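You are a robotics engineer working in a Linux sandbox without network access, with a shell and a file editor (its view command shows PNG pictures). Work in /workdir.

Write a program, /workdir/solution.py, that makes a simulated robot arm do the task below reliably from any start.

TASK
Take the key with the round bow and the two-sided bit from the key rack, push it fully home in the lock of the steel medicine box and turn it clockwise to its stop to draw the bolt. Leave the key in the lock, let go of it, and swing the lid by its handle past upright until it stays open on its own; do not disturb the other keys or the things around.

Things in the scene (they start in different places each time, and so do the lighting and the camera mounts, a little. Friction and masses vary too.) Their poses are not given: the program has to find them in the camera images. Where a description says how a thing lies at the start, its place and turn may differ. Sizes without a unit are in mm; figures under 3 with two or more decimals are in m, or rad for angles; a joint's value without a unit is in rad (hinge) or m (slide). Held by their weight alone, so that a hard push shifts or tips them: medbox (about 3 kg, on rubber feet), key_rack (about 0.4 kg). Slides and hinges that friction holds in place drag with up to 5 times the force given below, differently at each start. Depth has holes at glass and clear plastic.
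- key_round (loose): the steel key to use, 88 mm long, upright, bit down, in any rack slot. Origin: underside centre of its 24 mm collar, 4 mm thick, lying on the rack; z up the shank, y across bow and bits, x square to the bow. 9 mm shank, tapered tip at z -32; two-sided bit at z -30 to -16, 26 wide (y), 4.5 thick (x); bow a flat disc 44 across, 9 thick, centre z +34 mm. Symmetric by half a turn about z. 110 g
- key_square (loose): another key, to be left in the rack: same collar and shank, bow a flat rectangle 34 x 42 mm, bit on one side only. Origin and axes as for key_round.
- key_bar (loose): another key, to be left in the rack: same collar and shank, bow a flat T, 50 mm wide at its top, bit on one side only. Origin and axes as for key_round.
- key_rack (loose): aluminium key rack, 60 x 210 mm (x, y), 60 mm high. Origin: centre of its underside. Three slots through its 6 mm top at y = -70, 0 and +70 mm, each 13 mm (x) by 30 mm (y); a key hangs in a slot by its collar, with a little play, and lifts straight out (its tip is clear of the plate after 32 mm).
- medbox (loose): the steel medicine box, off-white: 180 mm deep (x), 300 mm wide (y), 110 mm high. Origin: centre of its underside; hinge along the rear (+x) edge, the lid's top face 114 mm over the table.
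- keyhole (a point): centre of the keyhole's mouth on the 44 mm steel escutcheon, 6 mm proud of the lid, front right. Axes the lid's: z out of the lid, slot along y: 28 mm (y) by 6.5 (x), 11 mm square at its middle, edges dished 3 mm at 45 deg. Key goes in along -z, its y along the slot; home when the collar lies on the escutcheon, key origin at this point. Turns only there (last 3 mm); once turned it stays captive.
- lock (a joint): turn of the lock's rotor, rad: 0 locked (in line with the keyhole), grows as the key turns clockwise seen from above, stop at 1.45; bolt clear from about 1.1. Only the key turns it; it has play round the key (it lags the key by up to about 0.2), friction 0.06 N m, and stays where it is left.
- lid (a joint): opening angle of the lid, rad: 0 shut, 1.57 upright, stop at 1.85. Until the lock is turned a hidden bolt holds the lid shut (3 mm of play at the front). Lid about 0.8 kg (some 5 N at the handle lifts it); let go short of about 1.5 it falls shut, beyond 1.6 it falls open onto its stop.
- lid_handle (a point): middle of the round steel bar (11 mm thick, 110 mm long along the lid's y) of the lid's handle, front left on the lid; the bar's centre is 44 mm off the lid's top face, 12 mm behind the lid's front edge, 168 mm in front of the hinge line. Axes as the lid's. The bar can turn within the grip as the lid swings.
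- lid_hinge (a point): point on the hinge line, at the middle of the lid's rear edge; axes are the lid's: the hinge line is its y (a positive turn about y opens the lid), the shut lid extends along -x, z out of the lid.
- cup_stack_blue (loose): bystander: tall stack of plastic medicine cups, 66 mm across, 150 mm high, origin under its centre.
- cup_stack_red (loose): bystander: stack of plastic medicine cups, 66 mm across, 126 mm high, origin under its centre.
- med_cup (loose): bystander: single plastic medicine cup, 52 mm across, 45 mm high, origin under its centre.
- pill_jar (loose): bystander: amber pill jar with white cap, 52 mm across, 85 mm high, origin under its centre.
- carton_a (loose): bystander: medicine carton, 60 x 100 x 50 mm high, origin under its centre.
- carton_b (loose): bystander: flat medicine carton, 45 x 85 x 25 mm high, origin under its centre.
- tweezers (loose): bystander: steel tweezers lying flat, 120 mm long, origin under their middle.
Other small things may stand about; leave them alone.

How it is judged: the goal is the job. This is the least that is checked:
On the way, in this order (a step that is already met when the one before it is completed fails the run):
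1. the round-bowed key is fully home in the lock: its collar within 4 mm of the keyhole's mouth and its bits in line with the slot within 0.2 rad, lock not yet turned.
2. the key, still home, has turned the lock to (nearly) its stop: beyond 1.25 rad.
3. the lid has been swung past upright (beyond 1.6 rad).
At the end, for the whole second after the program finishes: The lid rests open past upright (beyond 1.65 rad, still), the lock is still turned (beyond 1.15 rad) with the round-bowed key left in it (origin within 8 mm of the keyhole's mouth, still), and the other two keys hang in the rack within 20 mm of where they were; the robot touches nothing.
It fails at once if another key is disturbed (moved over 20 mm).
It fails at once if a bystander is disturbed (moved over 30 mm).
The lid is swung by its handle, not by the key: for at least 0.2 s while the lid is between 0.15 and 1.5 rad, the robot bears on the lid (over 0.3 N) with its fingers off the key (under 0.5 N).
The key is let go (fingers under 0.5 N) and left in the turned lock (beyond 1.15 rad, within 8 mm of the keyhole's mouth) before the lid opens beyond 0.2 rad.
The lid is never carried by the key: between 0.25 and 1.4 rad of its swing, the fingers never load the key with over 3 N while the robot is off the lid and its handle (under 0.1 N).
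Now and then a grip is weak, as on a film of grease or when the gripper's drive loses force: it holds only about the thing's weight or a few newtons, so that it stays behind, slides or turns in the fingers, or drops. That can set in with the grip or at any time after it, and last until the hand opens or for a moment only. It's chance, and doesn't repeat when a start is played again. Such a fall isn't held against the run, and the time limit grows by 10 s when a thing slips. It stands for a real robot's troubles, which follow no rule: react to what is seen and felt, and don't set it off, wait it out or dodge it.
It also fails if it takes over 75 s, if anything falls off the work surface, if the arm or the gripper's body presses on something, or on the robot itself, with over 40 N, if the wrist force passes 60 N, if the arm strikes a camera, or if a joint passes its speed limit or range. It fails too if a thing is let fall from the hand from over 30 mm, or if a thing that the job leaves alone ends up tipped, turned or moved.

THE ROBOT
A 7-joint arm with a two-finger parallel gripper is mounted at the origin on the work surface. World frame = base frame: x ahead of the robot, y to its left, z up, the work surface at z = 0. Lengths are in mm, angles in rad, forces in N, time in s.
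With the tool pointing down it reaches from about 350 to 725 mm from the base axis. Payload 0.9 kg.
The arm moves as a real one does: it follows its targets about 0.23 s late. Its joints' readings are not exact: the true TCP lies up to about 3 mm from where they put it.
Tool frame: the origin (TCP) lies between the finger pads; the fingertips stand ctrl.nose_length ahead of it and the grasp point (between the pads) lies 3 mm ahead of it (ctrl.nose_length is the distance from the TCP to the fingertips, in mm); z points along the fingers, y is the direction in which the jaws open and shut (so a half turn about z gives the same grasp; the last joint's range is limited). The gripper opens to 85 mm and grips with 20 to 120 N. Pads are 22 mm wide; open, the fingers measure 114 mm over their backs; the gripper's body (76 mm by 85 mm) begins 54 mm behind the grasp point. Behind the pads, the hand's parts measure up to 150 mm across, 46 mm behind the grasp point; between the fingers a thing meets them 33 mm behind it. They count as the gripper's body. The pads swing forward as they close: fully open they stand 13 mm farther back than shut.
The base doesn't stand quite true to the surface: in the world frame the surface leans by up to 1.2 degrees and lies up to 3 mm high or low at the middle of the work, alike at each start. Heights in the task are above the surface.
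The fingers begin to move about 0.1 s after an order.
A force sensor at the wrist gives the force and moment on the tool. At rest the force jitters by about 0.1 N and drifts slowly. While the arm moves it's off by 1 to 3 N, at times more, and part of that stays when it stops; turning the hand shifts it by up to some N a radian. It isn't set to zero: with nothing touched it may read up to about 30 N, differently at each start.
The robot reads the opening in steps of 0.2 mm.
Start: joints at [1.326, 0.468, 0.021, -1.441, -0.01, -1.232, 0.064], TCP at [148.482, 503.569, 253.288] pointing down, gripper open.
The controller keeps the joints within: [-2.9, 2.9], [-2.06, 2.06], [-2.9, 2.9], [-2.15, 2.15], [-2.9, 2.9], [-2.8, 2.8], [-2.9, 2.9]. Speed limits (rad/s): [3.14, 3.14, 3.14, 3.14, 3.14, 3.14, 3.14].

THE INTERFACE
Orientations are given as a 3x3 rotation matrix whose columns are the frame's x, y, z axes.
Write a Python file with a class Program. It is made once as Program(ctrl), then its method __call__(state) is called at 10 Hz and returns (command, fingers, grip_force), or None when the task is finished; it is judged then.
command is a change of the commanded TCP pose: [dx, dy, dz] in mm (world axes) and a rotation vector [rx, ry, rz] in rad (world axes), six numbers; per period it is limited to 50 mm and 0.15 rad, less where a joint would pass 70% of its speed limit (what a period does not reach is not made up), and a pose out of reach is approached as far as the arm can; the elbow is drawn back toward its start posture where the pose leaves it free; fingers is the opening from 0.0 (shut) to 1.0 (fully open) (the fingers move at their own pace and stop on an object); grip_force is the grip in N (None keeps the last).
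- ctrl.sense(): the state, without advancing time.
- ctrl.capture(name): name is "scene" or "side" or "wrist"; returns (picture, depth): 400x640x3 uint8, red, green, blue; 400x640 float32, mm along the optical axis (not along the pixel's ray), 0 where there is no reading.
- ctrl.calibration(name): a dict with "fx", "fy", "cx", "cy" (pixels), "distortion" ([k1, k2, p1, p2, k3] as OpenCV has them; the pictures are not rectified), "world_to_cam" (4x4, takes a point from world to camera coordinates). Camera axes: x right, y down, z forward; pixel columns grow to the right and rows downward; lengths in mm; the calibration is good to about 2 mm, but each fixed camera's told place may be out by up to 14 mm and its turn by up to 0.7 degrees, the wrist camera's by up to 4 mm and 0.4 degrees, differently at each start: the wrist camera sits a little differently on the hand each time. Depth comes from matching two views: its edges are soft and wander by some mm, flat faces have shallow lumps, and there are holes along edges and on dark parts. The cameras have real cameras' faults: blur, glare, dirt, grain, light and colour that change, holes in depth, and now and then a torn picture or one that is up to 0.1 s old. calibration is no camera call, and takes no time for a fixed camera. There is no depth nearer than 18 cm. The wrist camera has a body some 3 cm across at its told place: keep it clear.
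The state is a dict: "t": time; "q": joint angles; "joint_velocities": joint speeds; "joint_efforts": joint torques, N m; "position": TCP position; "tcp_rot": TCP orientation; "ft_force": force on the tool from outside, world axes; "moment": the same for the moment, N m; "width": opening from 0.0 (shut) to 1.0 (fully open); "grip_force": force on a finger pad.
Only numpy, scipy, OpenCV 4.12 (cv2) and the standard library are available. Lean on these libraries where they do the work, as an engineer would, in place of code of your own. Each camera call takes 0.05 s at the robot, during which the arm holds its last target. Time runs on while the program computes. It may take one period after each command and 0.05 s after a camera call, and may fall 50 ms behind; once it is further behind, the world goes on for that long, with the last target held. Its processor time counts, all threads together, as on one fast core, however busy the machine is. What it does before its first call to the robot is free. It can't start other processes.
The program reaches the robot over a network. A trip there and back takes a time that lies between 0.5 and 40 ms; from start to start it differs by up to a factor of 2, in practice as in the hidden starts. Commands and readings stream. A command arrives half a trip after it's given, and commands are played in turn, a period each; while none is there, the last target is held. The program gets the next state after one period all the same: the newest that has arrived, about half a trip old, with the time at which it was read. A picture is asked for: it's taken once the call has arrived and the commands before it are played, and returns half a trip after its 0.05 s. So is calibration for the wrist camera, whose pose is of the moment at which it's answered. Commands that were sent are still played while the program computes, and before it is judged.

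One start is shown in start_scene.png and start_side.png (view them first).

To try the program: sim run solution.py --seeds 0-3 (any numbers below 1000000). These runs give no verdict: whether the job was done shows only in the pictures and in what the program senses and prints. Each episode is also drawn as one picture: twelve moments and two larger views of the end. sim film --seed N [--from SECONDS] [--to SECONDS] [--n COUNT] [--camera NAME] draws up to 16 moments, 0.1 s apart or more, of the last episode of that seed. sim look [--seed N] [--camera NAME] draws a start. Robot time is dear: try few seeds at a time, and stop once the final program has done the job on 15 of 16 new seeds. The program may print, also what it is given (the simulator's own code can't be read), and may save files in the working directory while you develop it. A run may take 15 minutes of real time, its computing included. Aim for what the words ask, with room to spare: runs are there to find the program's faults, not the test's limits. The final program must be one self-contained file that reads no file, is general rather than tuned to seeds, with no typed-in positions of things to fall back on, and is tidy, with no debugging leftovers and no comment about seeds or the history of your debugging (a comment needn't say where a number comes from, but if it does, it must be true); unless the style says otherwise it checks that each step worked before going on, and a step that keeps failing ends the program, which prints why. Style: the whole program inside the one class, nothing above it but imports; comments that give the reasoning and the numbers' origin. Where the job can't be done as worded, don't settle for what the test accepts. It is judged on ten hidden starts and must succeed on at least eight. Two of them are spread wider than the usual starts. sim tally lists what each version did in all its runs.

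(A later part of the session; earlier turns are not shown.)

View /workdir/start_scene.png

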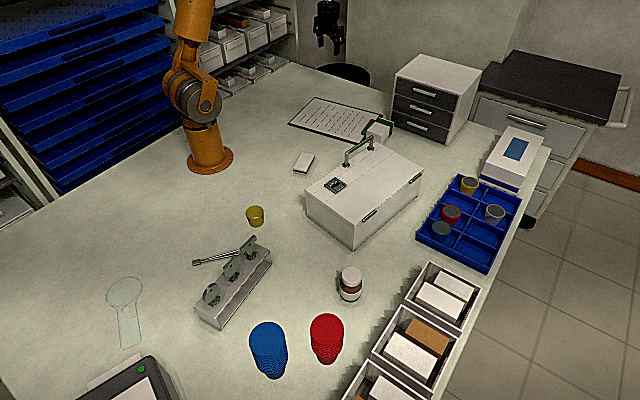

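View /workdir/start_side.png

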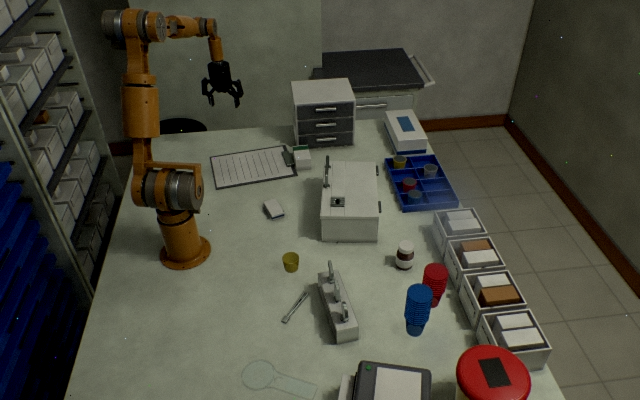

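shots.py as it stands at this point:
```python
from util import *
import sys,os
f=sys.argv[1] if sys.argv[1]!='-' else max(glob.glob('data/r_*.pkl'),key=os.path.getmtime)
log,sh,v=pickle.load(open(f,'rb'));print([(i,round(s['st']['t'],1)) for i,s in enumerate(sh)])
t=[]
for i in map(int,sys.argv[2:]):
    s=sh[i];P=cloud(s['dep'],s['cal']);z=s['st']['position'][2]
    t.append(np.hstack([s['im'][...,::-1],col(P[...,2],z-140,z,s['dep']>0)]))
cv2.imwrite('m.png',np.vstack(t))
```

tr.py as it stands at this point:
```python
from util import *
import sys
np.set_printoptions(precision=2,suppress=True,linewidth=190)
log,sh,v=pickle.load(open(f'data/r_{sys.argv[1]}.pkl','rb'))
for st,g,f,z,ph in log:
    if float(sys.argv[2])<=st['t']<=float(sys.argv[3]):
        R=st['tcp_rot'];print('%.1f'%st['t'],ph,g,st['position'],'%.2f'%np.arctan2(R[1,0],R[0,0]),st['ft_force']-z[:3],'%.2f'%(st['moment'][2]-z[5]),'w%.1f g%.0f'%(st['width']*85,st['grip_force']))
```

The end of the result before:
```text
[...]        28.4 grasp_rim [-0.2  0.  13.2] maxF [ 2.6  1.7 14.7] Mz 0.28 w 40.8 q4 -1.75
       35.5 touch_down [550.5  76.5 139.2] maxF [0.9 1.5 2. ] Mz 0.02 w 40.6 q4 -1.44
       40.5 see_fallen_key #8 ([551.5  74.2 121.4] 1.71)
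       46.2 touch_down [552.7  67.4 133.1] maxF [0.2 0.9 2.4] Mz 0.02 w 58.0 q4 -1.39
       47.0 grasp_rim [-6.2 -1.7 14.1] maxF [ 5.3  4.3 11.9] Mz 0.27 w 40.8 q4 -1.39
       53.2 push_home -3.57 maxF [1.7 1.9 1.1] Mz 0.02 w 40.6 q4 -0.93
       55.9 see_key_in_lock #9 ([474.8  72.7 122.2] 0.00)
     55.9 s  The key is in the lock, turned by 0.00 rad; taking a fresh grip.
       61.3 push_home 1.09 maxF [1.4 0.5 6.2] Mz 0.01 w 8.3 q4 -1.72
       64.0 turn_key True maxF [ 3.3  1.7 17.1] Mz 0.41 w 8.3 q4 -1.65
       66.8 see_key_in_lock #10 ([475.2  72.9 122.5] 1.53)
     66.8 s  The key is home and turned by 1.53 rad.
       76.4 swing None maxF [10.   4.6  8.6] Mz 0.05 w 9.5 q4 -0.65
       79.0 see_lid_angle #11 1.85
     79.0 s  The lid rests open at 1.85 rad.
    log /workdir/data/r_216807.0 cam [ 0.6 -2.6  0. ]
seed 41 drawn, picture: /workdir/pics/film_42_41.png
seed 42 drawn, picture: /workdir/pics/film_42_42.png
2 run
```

```bash
cd /workdir; sim film --seed 41 --from 18.5 --to 40 --n 12 --camera wrist; python3 - <<'E'
import pickle,numpy as np
log,sh,v=pickle.load(open('/workdir/data/r_216807.0.pkl','rb'))
prev=None
for st,g,f,z,ph in log:
    k=(round(st['grip_force']/8),round(st['width']*85),round(f,2))
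    if k!=prev: print('%.1f'%st['t'],ph,'g%.0f w%.1f f%.2f'%(st['grip_force'],st['width']*85,f),end=' | ')
    prev=k
E
python3 shots.py data/r_216807.0.pkl 7 8 9
```

View /workdir/pics/film_42_42.png

```text
picture: /workdir/pics/part_2_41.png
0.0  g0 w85.1 f1.00 | 11.7  g0 w85.1 f0.31 | 12.1  g0 w77.3 f0.31 | 12.2  g0 w63.5 f0.31 | 12.2  g0 w48.9 f0.31 | 12.3  g0 w33.4 f0.31 | 12.4  g0 w26.0 f0.31 | 14.7  g0 w26.0 f0.00 | 14.8  g0 w17.7 f0.00 | 14.9  g60 w8.3 f0.00 | 15.7 clear_slot g60 w8.3 f0.00 | 19.4  g0 w16.0 f0.00 | 19.5  g0 w17.0 f0.00 | 19.6  g0 w8.6 f0.00 | 19.7  g0 w0.0 f0.35 | 19.9  g0 w8.3 f0.35 | 20.0  g0 w23.2 f0.35 | 20.1  g0 w30.0 f0.35 | 22.0 grasp_rim g0 w30.0 f0.68 | 22.5 grasp_rim g0 w38.2 f0.68 | 22.6 grasp_rim g0 w53.0 f0.68 | 22.7 grasp_rim g0 w58.0 f0.68 | 27.6  g6 w58.0 f0.68 | 27.9  g2 w58.0 f0.68 | 28.0  g0 w58.0 f0.00 | 28.2  g0 w49.8 f0.00 | 28.3  g71 w40.8 f0.00 | 28.6  g35 w42.0 f0.00 | 28.7  g71 w40.6 f0.00 | 35.5  g71 w40.6 f0.68 | 35.7  g0 w48.9 f0.68 | 35.8  g0 w58.0 f0.68 | 46.3  g6 w58.0 f0.68 | 46.6  g4 w58.0 f0.00 | 46.8  g5 w49.9 f0.00 | 46.9  g70 w40.8 f0.00 | 53.2  g71 w40.6 f0.69 | 53.4  g0 w48.9 f0.69 | 53.5  g0 w58.5 f0.69 | 55.9  g0 w58.7 f0.31 | 56.2  g0 w50.5 f0.31 | 56.3  g0 w35.5 f0.31 | 56.4  g0 w26.0 f0.31 | 60.7  g0 w26.0 f0.00 | 60.9  g0 w17.7 f0.00 | 61.0  g61 w8.3 f0.00 | 64.0  g68 w8.3 f0.35 | 64.1  g69 w8.3 f0.35 | 64.2  g0 w16.5 f0.35 | 64.3  g0 w29.6 f0.35 | 71.8 swing g0 w30.0 f0.00 | 72.0 swing g0 w21.7 f0.00 | 72.1 swing g31 w9.6 f0.00 | 74.3 swing g29 w9.5 f0.00 | 76.4  g31 w9.5 f0.22 | 76.6  g0 w17.6 f0.22 | 76.7  g2 w18.9 f0.22 | [(0, 0.0), (1, 0.0), (2, 3.4), (3, 5.7), (4, 8.7), (5, 11.7), (6, 17.9), (7, 22.0), (8, 40.5), (9, 55.9), (10, 66.8), (11, 79.0)]
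```

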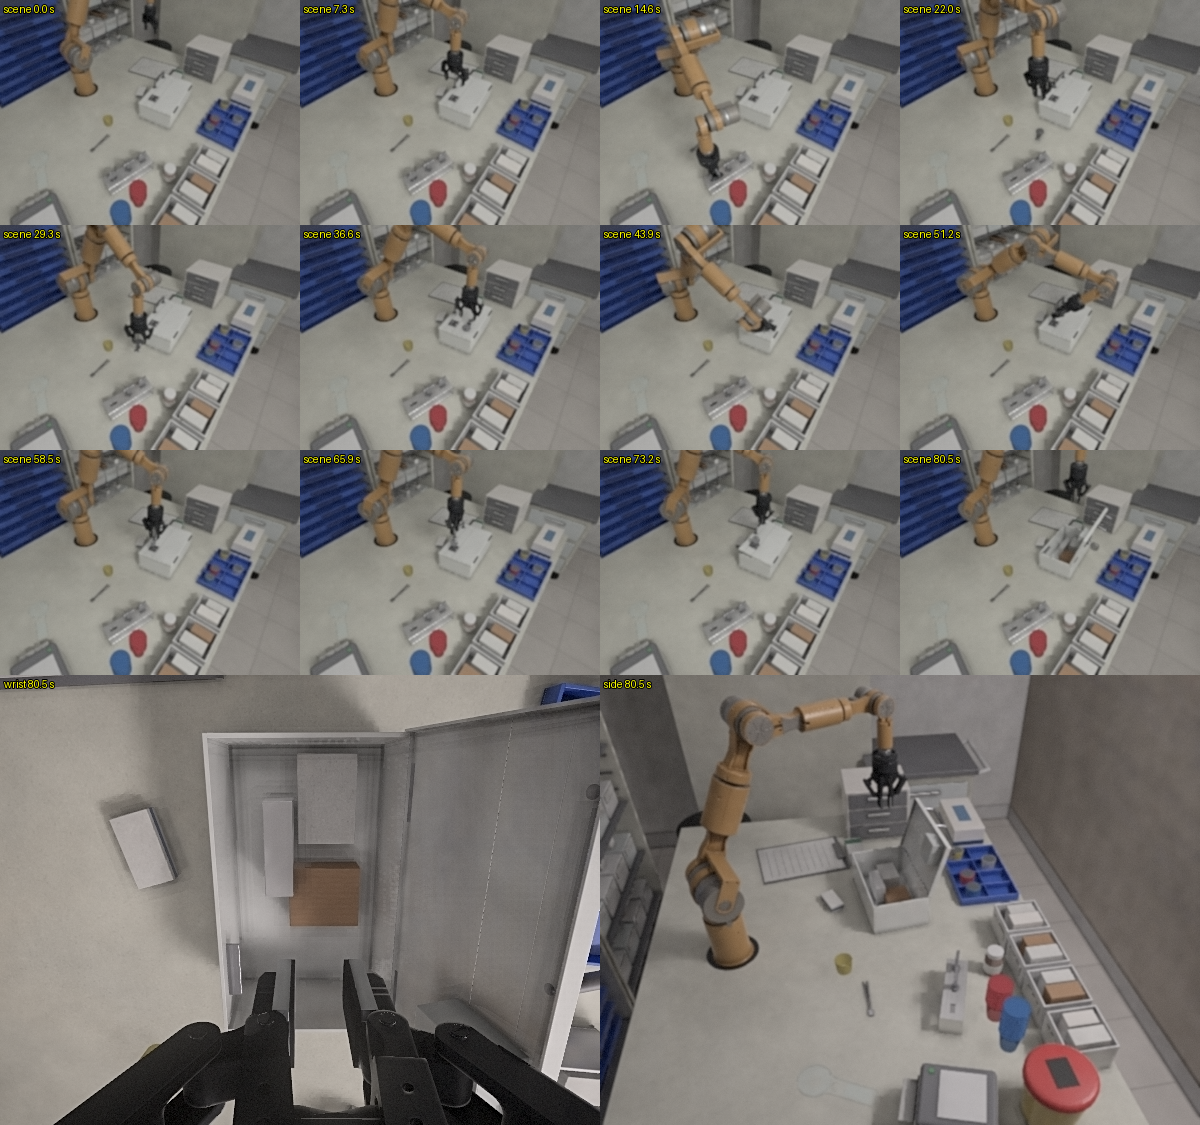

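View /workdir/pics/part_2_41.png

```bash
cd /workdir; python3 tr.py 216807.0 22 56 | awk 'NR%3==0' | cut -c1-150
```

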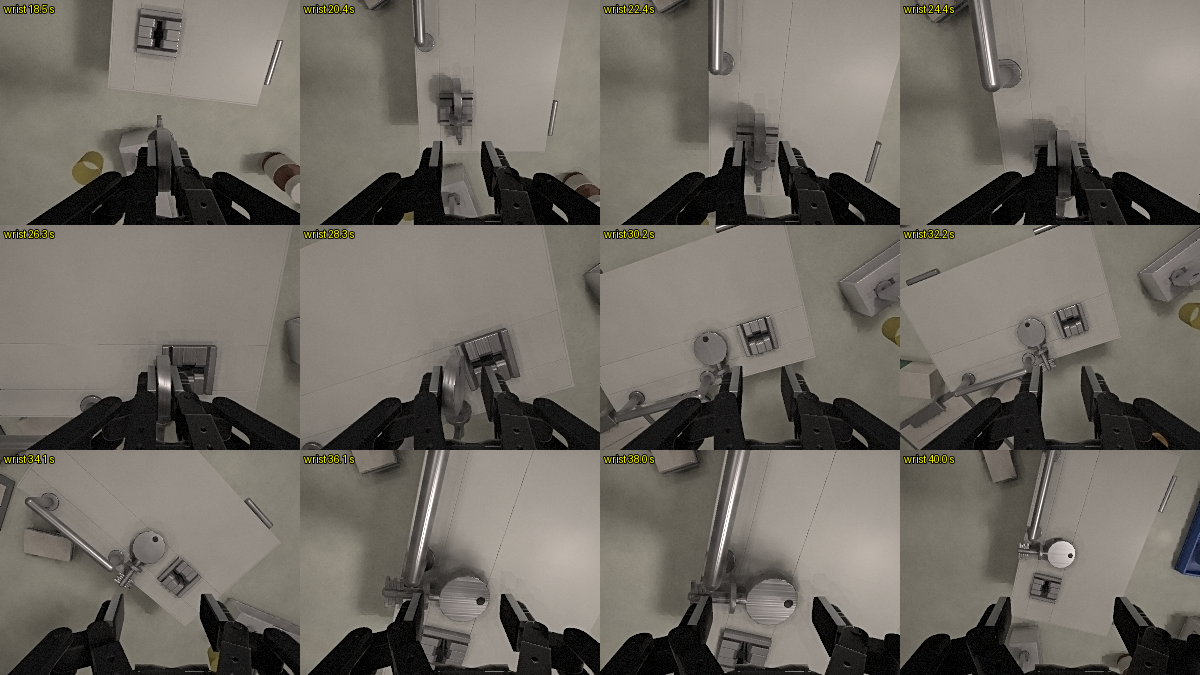

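```text
22.6 grasp_rim [ 514.19 -100.58  223.36    1.78    0.      0.  ] [ 526.38 -113.24  294.21] 1.62 [ 0.03 -0.42  2.37] 0.12 w53.0 g0
22.9 grasp_rim [499.57 -85.01 131.4    1.99   0.     0.  ] [ 517.54 -106.68  235.4 ] 1.74 [ 1.04 -0.32  1.41] 0.17 w58.0 g0
23.2 grasp_rim [495.82 -81.17 101.61   2.04   0.     0.  ] [503.17 -92.08 149.44] 1.94 [ 0.84  0.74 -0.16] 0.23 w58.0 g0
23.5 grasp_rim [495.23 -81.48  60.82   2.04   0.     0.  ] [497.24 -83.94 107.28] 2.02 [-1.07  1.67  1.23] 0.27 w58.0 g0
23.8 grasp_rim [494.94 -81.64  40.42   2.04   0.     0.  ] [496.26 -83.15  69.25] 2.04 [-0.28  0.86  1.12] 0.27 w58.0 g0
24.1 grasp_rim [494.94 -81.64  40.42   2.04   0.     0.  ] [495.14 -82.16  44.55] 2.04 [-0.66  0.67  1.12] 0.28 w58.0 g0
24.4 grasp_rim [494.94 -81.64  40.42   2.04   0.     0.  ] [494.92 -81.44  41.5 ] 2.04 [-0.37  0.53  1.46] 0.27 w58.0 g0
24.7 grasp_rim [494.94 -81.64  40.42   2.04   0.     0.  ] [493.75 -81.19  40.61] 2.04 [-0.48  0.54  1.31] 0.26 w58.0 g0
25.0 grasp_rim [494.94 -81.64  40.42   2.04   0.     0.  ] [494.74 -81.29  40.89] 2.04 [-0.61  0.37  1.32] 0.28 w58.0 g0
25.3 grasp_rim [494.94 -81.64  40.42   2.04   0.     0.  ] [495.22 -81.34  41.  ] 2.04 [-0.61  0.52  1.1 ] 0.27 w58.0 g0
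25.6 grasp_rim [494.89 -81.66  36.92   2.04   0.     0.  ] [495.43 -81.35  41.03] 2.04 [ 0.12 -0.2  -0.18] -0.00 w58.0 g0
25.9 grasp_rim [494.79 -81.72  29.92   2.04   0.     0.  ] [494.61 -81.33  38.29] 2.04 [ 0.02 -0.16  0.09] -0.00 w58.0 g0
26.2 grasp_rim [494.73 -81.75  25.42   2.04   0.     0.  ] [495.79 -81.5   32.08] 2.04 [-0.04  0.13  0.06] -0.00 w58.0 g0
26.5 grasp_rim [494.71 -81.76  24.42   2.04   0.     0.  ] [495.77 -81.54  27.16] 2.04 [ 0.33 -0.26  0.17] -0.00 w58.0 g0
26.8 touch_down [494.71 -81.76  24.42   2.04   0.     0.  ] [494.97 -81.47  25.28] 2.04 [0.07 0.12 0.28] 0.00 w58.0 g0
27.1 touch_down [494.67 -81.78  21.42   2.04   0.     0.  ] [494.52 -81.44  24.75] 2.04 [ 0.08 -0.05 -0.2 ] -0.00 w58.0 g0
27.4 touch_down [494.63 -81.8   18.42   2.04   0.     0.  ] [494.41 -81.43  22.34] 2.04 [-0.15 -0.03 -0.15] 0.01 w58.0 g0
27.7  [494.63 -81.8   24.09   2.04  -0.     0.  ] [494.48 -81.44  20.55] 2.04 [-2.59  1.57 14.66] 0.03 w58.0 g7
28.0  [494.63 -81.8   24.09   2.04  -0.     0.  ] [493.72 -81.38  20.76] 2.04 [ 0.35 -0.37  0.13] -0.01 w58.0 g0
28.3  [494.63 -81.8   24.09   2.04  -0.     0.  ] [494.95 -81.1   24.21] 2.04 [ 0.19  0.23 -0.6 ] 0.01 w40.8 g71
28.6  [494.63 -81.8   53.08   2.04   0.     0.  ] [494.04 -81.49  25.22] 2.04 [-0.37 -0.14 -1.61] 0.01 w42.0 g35
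28.9  [494.63 -81.8  120.7    2.04   0.     0.  ] [494.54 -81.5   49.62] 2.04 [-1.08  0.18 -1.1 ] -0.01 w40.6 g71
29.2  [494.63 -81.8  188.33   2.04   0.     0.  ] [495.48 -81.22 109.41] 2.04 [-0.25  1.06 -1.59] -0.00 w40.6 g71
29.5  [494.63 -81.8  217.31   2.04   0.     0.  ] [495.62 -80.98 176.1 ] 2.04 [-0.2  -0.89 -1.13] -0.00 w40.6 g71
29.8  [497.34 -74.19 217.23   1.87   0.     0.  ] [495.11 -80.7  211.85] 2.03 [ 0.03  0.64 -0.96] 0.00 w40.6 g71
30.1  [503.67 -56.41 217.02   1.48   0.     0.  ] [497.21 -75.46 219.1 ] 1.90 [-0.74 -0.49 -1.22] -0.06 w40.6 g71
30.4  [510.46 -37.36 216.81   1.06   0.     0.  ] [502.8  -59.79 220.15] 1.55 [ 0.69 -0.84 -1.97] -0.18 w40.6 g71
30.7  [517.24 -18.32 216.59   0.64   0.     0.  ] [509.47 -41.01 219.94] 1.14 [ 0.77 -0.29 -1.08] -0.34 w40.6 g71
31.0  [524.03   0.73 216.38   0.22   0.     0.  ] [516.24 -21.97 219.69] 0.72 [ 0.13 -1.17 -0.2 ] -0.47 w40.6 g71
31.3  [530.81  19.77 216.16  -0.2    0.     0.  ] [523.03  -2.93 219.46] 0.30 [-0.39 -1.58 -1.84] -0.58 w40.6 g71
31.6  [537.6   38.82 215.95  -0.62   0.     0.  ] [529.79  16.11 219.21] -0.12 [ 0.55 -2.13 -0.85] -0.61 w40.6 g71
31.9  [544.38  57.86 215.73  -1.04   0.     0.  ] [536.58  35.14 219.  ] -0.54 [-0.59 -1.84 -1.35] -0.59 w40.6 g71
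32.2  [549.81  73.1  215.56  -1.37   0.     0.  ] [543.36  54.17 218.78] -0.96 [-0.71 -0.6   0.06] -0.51 w40.6 g71
32.5  [551.06  76.85 208.22  -1.46   0.     0.  ] [548.96  70.01 218.5 ] -1.30 [-0.71 -0.18 -2.06] -0.41 w40.6 g71
32.8  [550.43  76.52 164.42  -1.46   0.     0.  ] [552.48  77.77 213.4 ] -1.43 [-0.22 -1.2  -0.22] -0.36 w40.6 g71
33.1  [550.12  76.35 142.53  -1.46   0.     0.  ] [551.19  77.5  173.59] -1.45 [-0.34 -1.68 -1.25] -0.34 w40.6 g71
33.4  [550.12  76.35 142.53  -1.46   0.     0.  ] [550.32  76.84 147.1 ] -1.46 [-0.87 -1.38 -1.09] -0.35 w40.6 g71
33.7  [550.12  76.35 142.53  -1.46   0.     0.  ] [549.95  76.53 141.79] -1.46 [-0.76 -1.43 -1.09] -0.34 w40.6 g71
34.0  [550.12  76.35 142.53  -1.46   0.     0.  ] [550.24  76.63 142.98] -1.46 [-0.69 -1.39 -1.23] -0.34 w40.6 g71
34.3  [550.12  76.35 142.53  -1.46   0.     0.  ] [550.24  76.62 143.12] -1.46 [-0.75 -1.43 -1.06] -0.34 w40.6 g71
34.6 touch_down [550.12  76.35 142.53  -1.46   0.     0.  ] [550.22  76.65 143.11] -1.46 [-0.9  -1.39 -1.2 ] -0.34 w40.6 g71
34.9 touch_down [550.09  76.34 140.53  -1.46   0.     0.  ] [550.26  76.64 143.16] -1.46 [0.29 0.11 0.13] -0.00 w40.6 g71
35.2 touch_down [550.05  76.32 137.53  -1.46   0.     0.  ] [550.22  76.62 141.5 ] -1.46 [-0.09 -0.23  0.42] 0.01 w40.6 g71
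35.5  [550.02  76.3  135.53  -1.46   0.     0.  ] [550.47  76.5  139.18] -1.46 [-0.33 -0.45  3.82] 0.02 w40.6 g71
35.8  [550.02  76.3  135.53  -1.46   0.     0.  ] [549.89  76.75 136.14] -1.46 [ 0.22 -0.22  1.26] 0.00 w58.0 g0
36.1  [550.86  76.74 193.85  -1.46   0.     0.  ] [550.11  76.58 137.96] -1.46 [ 0.58 -0.25  0.71] -0.00 w58.0 g0
36.4  [551.03  76.84 206.22  -1.37   0.     0.  ] [550.5   76.96 180.89] -1.46 [ 0.08 -1.11  0.99] -0.01 w58.0 g0
36.7  [551.06  76.89 209.01  -1.05   0.     0.  ] [550.81  77.1  203.7 ] -1.38 [-0.4  -0.48  0.52] -0.03 w58.0 g0
37.0  [551.1   76.95 212.5   -0.64   0.     0.  ] [552.78  77.54 209.79] -1.10 [ 0.53 -0.16  0.9 ] -0.13 w58.0 g0
37.3  [551.15  77.01 216.    -0.23   0.     0.  ] [552.74  77.54 213.31] -0.71 [0.84 0.18 1.35] -0.23 w58.0 g0
37.6  [551.19  77.06 219.49   0.18   0.     0.  ] [552.79  77.61 216.88] -0.30 [0.05 0.05 0.33] -0.27 w58.0 g0
37.9  [551.23  77.12 222.98   0.59   0.     0.  ] [552.84  77.61 220.42] 0.11 [ 0.08 -0.01  0.75] -0.26 w58.0 g0
38.2  [551.27  77.18 226.48   1.     0.     0.  ] [552.87  77.65 223.94] 0.52 [ 2.02 -0.24  0.57] -0.18 w58.0 g0
38.5  [551.31  77.24 229.97   1.41   0.     0.  ] [552.93  77.73 227.48] 0.93 [1.01 0.17 0.68] -0.07 w58.0 g0
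38.8  [551.33  77.27 232.06   1.66   0.     0.  ] [552.96  77.79 230.94] 1.33 [1.33 0.58 0.84] 0.09 w58.0 g0
39.1  [551.34  77.28 232.3    1.69   0.     0.  ] [552.52  77.64 232.93] 1.60 [0.93 0.75 1.21] 0.19 w58.0 g0
39.4  [551.34  77.28 232.3    1.69   0.     0.  ] [551.56  76.41 233.23] 1.68 [1.63 1.02 1.08] 0.21 w58.0 g0
39.7  [551.34  77.28 232.3    1.69   0.     0.  ] [551.24  77.43 234.66] 1.69 [1.15 0.89 1.11] 0.22 w58.0 g0
40.0  [551.34  77.28 232.3    1.69   0.     0.  ] [551.16  77.5  233.25] 1.69 [1.2  1.1  1.14] 0.22 w58.0 g0
40.3  [551.34  77.28 232.3    1.69   0.     0.  ] [551.38  77.55 232.94] 1.69 [1.1  1.2  0.89] 0.22 w58.0 g0
40.9 grasp_rim [551.87  75.22 230.31   1.69  -0.03   0.19] [551.45  77.69 232.91] 1.69 [0.94 0.96 0.94] 0.22 w58.0 g0
41.2 grasp_rim [552.93  71.11 226.35   1.7   -0.08   0.57] [551.22  77.59 229.69] 1.69 [0.66 2.08 0.79] 0.24 w58.0 g0
41.5 grasp_rim [553.81  67.68 223.04   1.71  -0.13   0.89] [551.43  73.06 223.57] 1.69 [0.88 1.75 2.23] 0.26 w58.0 g0
41.8 grasp_rim [553.32  67.43 189.05   1.71  -0.13   0.89] [553.7   68.19 218.74] 1.68 [0.63 2.14 1.7 ] 0.25 w58.0 g0
42.1 grasp_rim [552.84  67.17 155.05   1.71  -0.13   0.89] [554.54  68.46 196.  ] 1.70 [0.69 2.84 2.55] 0.25 w58.0 g0
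42.4 grasp_rim [552.84  67.17 155.05   1.71  -0.13   0.89] [553.31  67.49 163.25] 1.69 [0.6  2.6  1.65] 0.25 w58.0 g0
42.7 grasp_rim [552.84  67.17 155.05   1.71  -0.13   0.89] [553.2   66.58 156.62] 1.69 [0.77 3.13 2.38] 0.23 w58.0 g0
43.0 grasp_rim [552.84  67.17 155.05   1.71  -0.13   0.89] [552.98  67.42 155.69] 1.69 [1.04 2.96 2.61] 0.24 w58.0 g0
43.3 grasp_rim [552.84  67.17 155.05   1.71  -0.13   0.89] [552.88  67.57 155.24] 1.69 [1.05 2.9  2.43] 0.26 w58.0 g0
43.6 grasp_rim [552.84  67.17 155.05   1.71  -0.13   0.89] [552.2   67.74 155.19] 1.69 [0.8  3.06 2.47] 0.26 w58.0 g0
43.9 grasp_rim [552.79  67.14 151.55   1.71  -0.13   0.89] [552.79  67.55 155.55] 1.69 [0.02 0.13 0.05] -0.00 w58.0 g0
44.2 grasp_rim [552.69  67.09 144.55   1.71  -0.13   0.89] [552.48  67.51 153.29] 1.69 [-0.45  0.33  0.03] 0.01 w58.0 g0
44.5 grasp_rim [552.62  67.05 140.06   1.71  -0.13   0.89] [554.    67.   147.03] 1.69 [ 0.2   0.2  -0.23] -0.01 w58.0 g0
44.8 grasp_rim [552.61  67.05 139.06   1.71  -0.13   0.89] [552.97  67.24 141.56] 1.69 [0.09 0.11 0.01] 0.01 w58.0 g0
45.1 touch_down [552.61  67.05 139.06   1.71  -0.13   0.89] [552.79  67.34 139.92] 1.69 [0.1  0.06 0.08] -0.01 w58.0 g0
45.4 touch_down [552.57  67.02 136.06   1.71  -0.13   0.89] [552.71  67.37 139.52] 1.69 [-0.17 -0.05  0.06] 0.01 w58.0 g0
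45.7 touch_down [552.52  67.   133.06   1.71  -0.13   0.89] [552.66  67.33 137.11] 1.69 [-0.04  0.02 -0.15] -0.00 w58.0 g0
46.0 touch_down [552.48  66.98 130.06   1.71  -0.13   0.89] [552.67  67.31 134.21] 1.69 [ 0.15  0.   -0.16] 0.00 w58.0 g0
46.3  [552.52  67.   135.47   1.71  -0.13   0.89] [552.74  67.4  132.95] 1.69 [-1.44 -4.31 11.89] 0.22 w58.0 g6
46.6  [552.52  67.   135.47   1.71  -0.13   0.89] [552.69  67.4  133.09] 1.69 [-0.09 -3.05  7.52] 0.03 w58.0 g4
46.9  [552.52  67.   135.47   1.71  -0.13   0.89] [554.3   67.4  135.01] 1.69 [ 2.95 -3.46  9.57] -0.41 w40.8 g70
47.2  [553.05  67.28 172.13   1.71  -0.13   0.89] [554.04  67.38 135.35] 1.69 [ 2.23 -0.55  0.09] -0.28 w40.6 g70
47.5  [553.83  67.7  227.12   1.71  -0.13   0.89] [551.83  66.61 163.88] 1.68 [ 0.3  -0.19 -2.37] -0.01 w40.6 g71
47.8  [553.46  67.89 245.16   1.69  -0.13   0.88] [554.14  69.04 216.92] 1.69 [-0.05 -0.7  -0.58] 0.00 w40.6 g71
48.1  [547.69  68.4  242.5    1.55  -0.19   0.79] [554.08  68.45 243.29] 1.66 [ 0.18  0.54 -1.18] -0.00 w40.6 g71
48.4  [538.09  69.24 238.06   1.31  -0.3    0.65] [548.83  68.85 244.03] 1.45 [-0.87 -0.07 -1.42] -0.01 w40.6 g71
48.7  [528.48  70.08 233.63   1.07  -0.4    0.5 ] [540.05  70.18 242.7 ] 1.20 [ 0.06  0.22 -2.25] -0.04 w40.6 g71
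49.0  [518.88  70.92 229.2    0.83  -0.5    0.35] [530.45  71.09 238.06] 1.02 [-0.1  -1.04 -2.6 ] -0.12 w40.6 g71
49.3  [509.27  71.76 224.77   0.59  -0.6    0.2 ] [520.85  71.9  233.38] 0.88 [-0.34 -1.88 -1.63] -0.19 w40.6 g71
49.6  [499.67  72.6  220.33   0.35  -0.7    0.05] [511.27  72.6  228.7 ] 0.73 [-0.69 -2.11 -1.79] -0.27 w40.6 g71
49.9  [491.98  73.28 216.79   0.16  -0.79  -0.06] [501.67  73.29 223.95] 0.52 [-0.72 -4.08 -2.29] -0.36 w40.6 g71
50.2  [490.    73.41 211.65   0.11  -0.81  -0.09] [493.8   74.32 219.91] 0.26 [-1.2  -3.19 -1.95] -0.45 w40.6 g71
50.5  [489.82  73.32 198.9    0.11  -0.81  -0.09] [491.25  73.79 214.7 ] 0.13 [-1.34 -2.82 -1.94] -0.45 w40.6 g71
50.8  [489.82  73.32 198.9    0.11  -0.81  -0.09] [490.02  74.41 201.9 ] 0.11 [-1.79 -3.33 -2.59] -0.47 w40.6 g71
51.1 push_home [489.8   73.3  197.3    0.11  -0.81  -0.09] [489.86  74.15 199.3 ] 0.11 [-0.06 -0.14  0.2 ] -0.00 w40.6 g71
51.4 push_home [489.7   73.25 190.7    0.11  -0.81  -0.09] [489.84  73.64 196.97] 0.11 [-0.23 -0.19  0.51] 0.01 w40.6 g71
51.7 push_home [489.61  73.2  184.1    0.11  -0.81  -0.09] [489.84  73.53 192.91] 0.11 [-0.59 -0.3   0.83] 0.02 w40.6 g71
52.0 push_home [489.49  73.16 177.5    0.11  -0.81  -0.09] [489.71  73.79 186.69] 0.11 [-1.21  0.62  0.79] -0.12 w40.6 g71
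52.3 push_home [489.41  73.18 175.1    0.11  -0.81  -0.09] [489.55  73.72 179.69] 0.11 [-1.35  1.27  0.54] -0.20 w40.6 g71
52.6 push_home [489.3   73.23 172.71   0.11  -0.81  -0.09] [489.51  73.68 176.29] 0.11 [-1.55  1.62  1.07] -0.25 w40.6 g71
52.9 push_home [489.18  73.31 170.31   0.11  -0.81  -0.09] [489.45  73.62 173.77] 0.11 [-1.68  1.91  0.77] -0.29 w40.6 g71
53.2  [489.11  73.36 169.51   0.11  -0.81  -0.09] [489.34  73.59 171.33] 0.11 [-1.68  1.49  0.84] -0.27 w40.6 g71
53.5  [489.11  73.36 169.51   0.11  -0.81  -0.09] [489.59  72.86 170.3 ] 0.11 [-0.01 -0.21  1.39] 0.00 w58.5 g0
53.8  [514.66  76.45 193.23   0.11  -0.81  -0.09] [489.81  73.63 170.34] 0.11 [-0.98 -0.02  0.96] -0.00 w58.7 g0
54.1  [519.8   77.08 200.     0.11  -0.81  -0.09] [509.42  76.31 188.08] 0.11 [-0.1  -0.06  1.31] 0.00 w58.7 g0
54.4  [505.17  75.95 214.64   0.11  -0.54  -0.06] [518.21  77.43 197.26] 0.11 [ 0.1  -0.43  1.21] 0.01 w58.7 g0
54.7  [483.23  74.25 236.59   0.11  -0.13  -0.02] [510.48  76.32 208.91] 0.11 [ 0.12 -0.26  0.82] -0.02 w58.7 g0
55.0  [475.92  73.68 243.91   0.11   0.     0.  ] [490.54  75.26 231.42] 0.11 [ 1.25 -0.51  1.18] -0.04 w58.7 g0
55.3  [475.92  73.68 243.91   0.11   0.     0.  ] [478.37  73.29 243.01] 0.11 [ 1.78 -0.07  0.97] -0.04 w58.7 g0
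55.6  [475.92  73.68 243.91   0.11   0.     0.  ] [476.65  73.63 243.85] 0.11 [1.86 0.12 0.81] -0.02 w58.7 g0
55.9  [475.92  73.67 243.12   0.15   0.     0.  ] [476.18  73.98 244.4 ] 0.11 [2.03 0.16 0.83] -0.02 w58.7 g0
```

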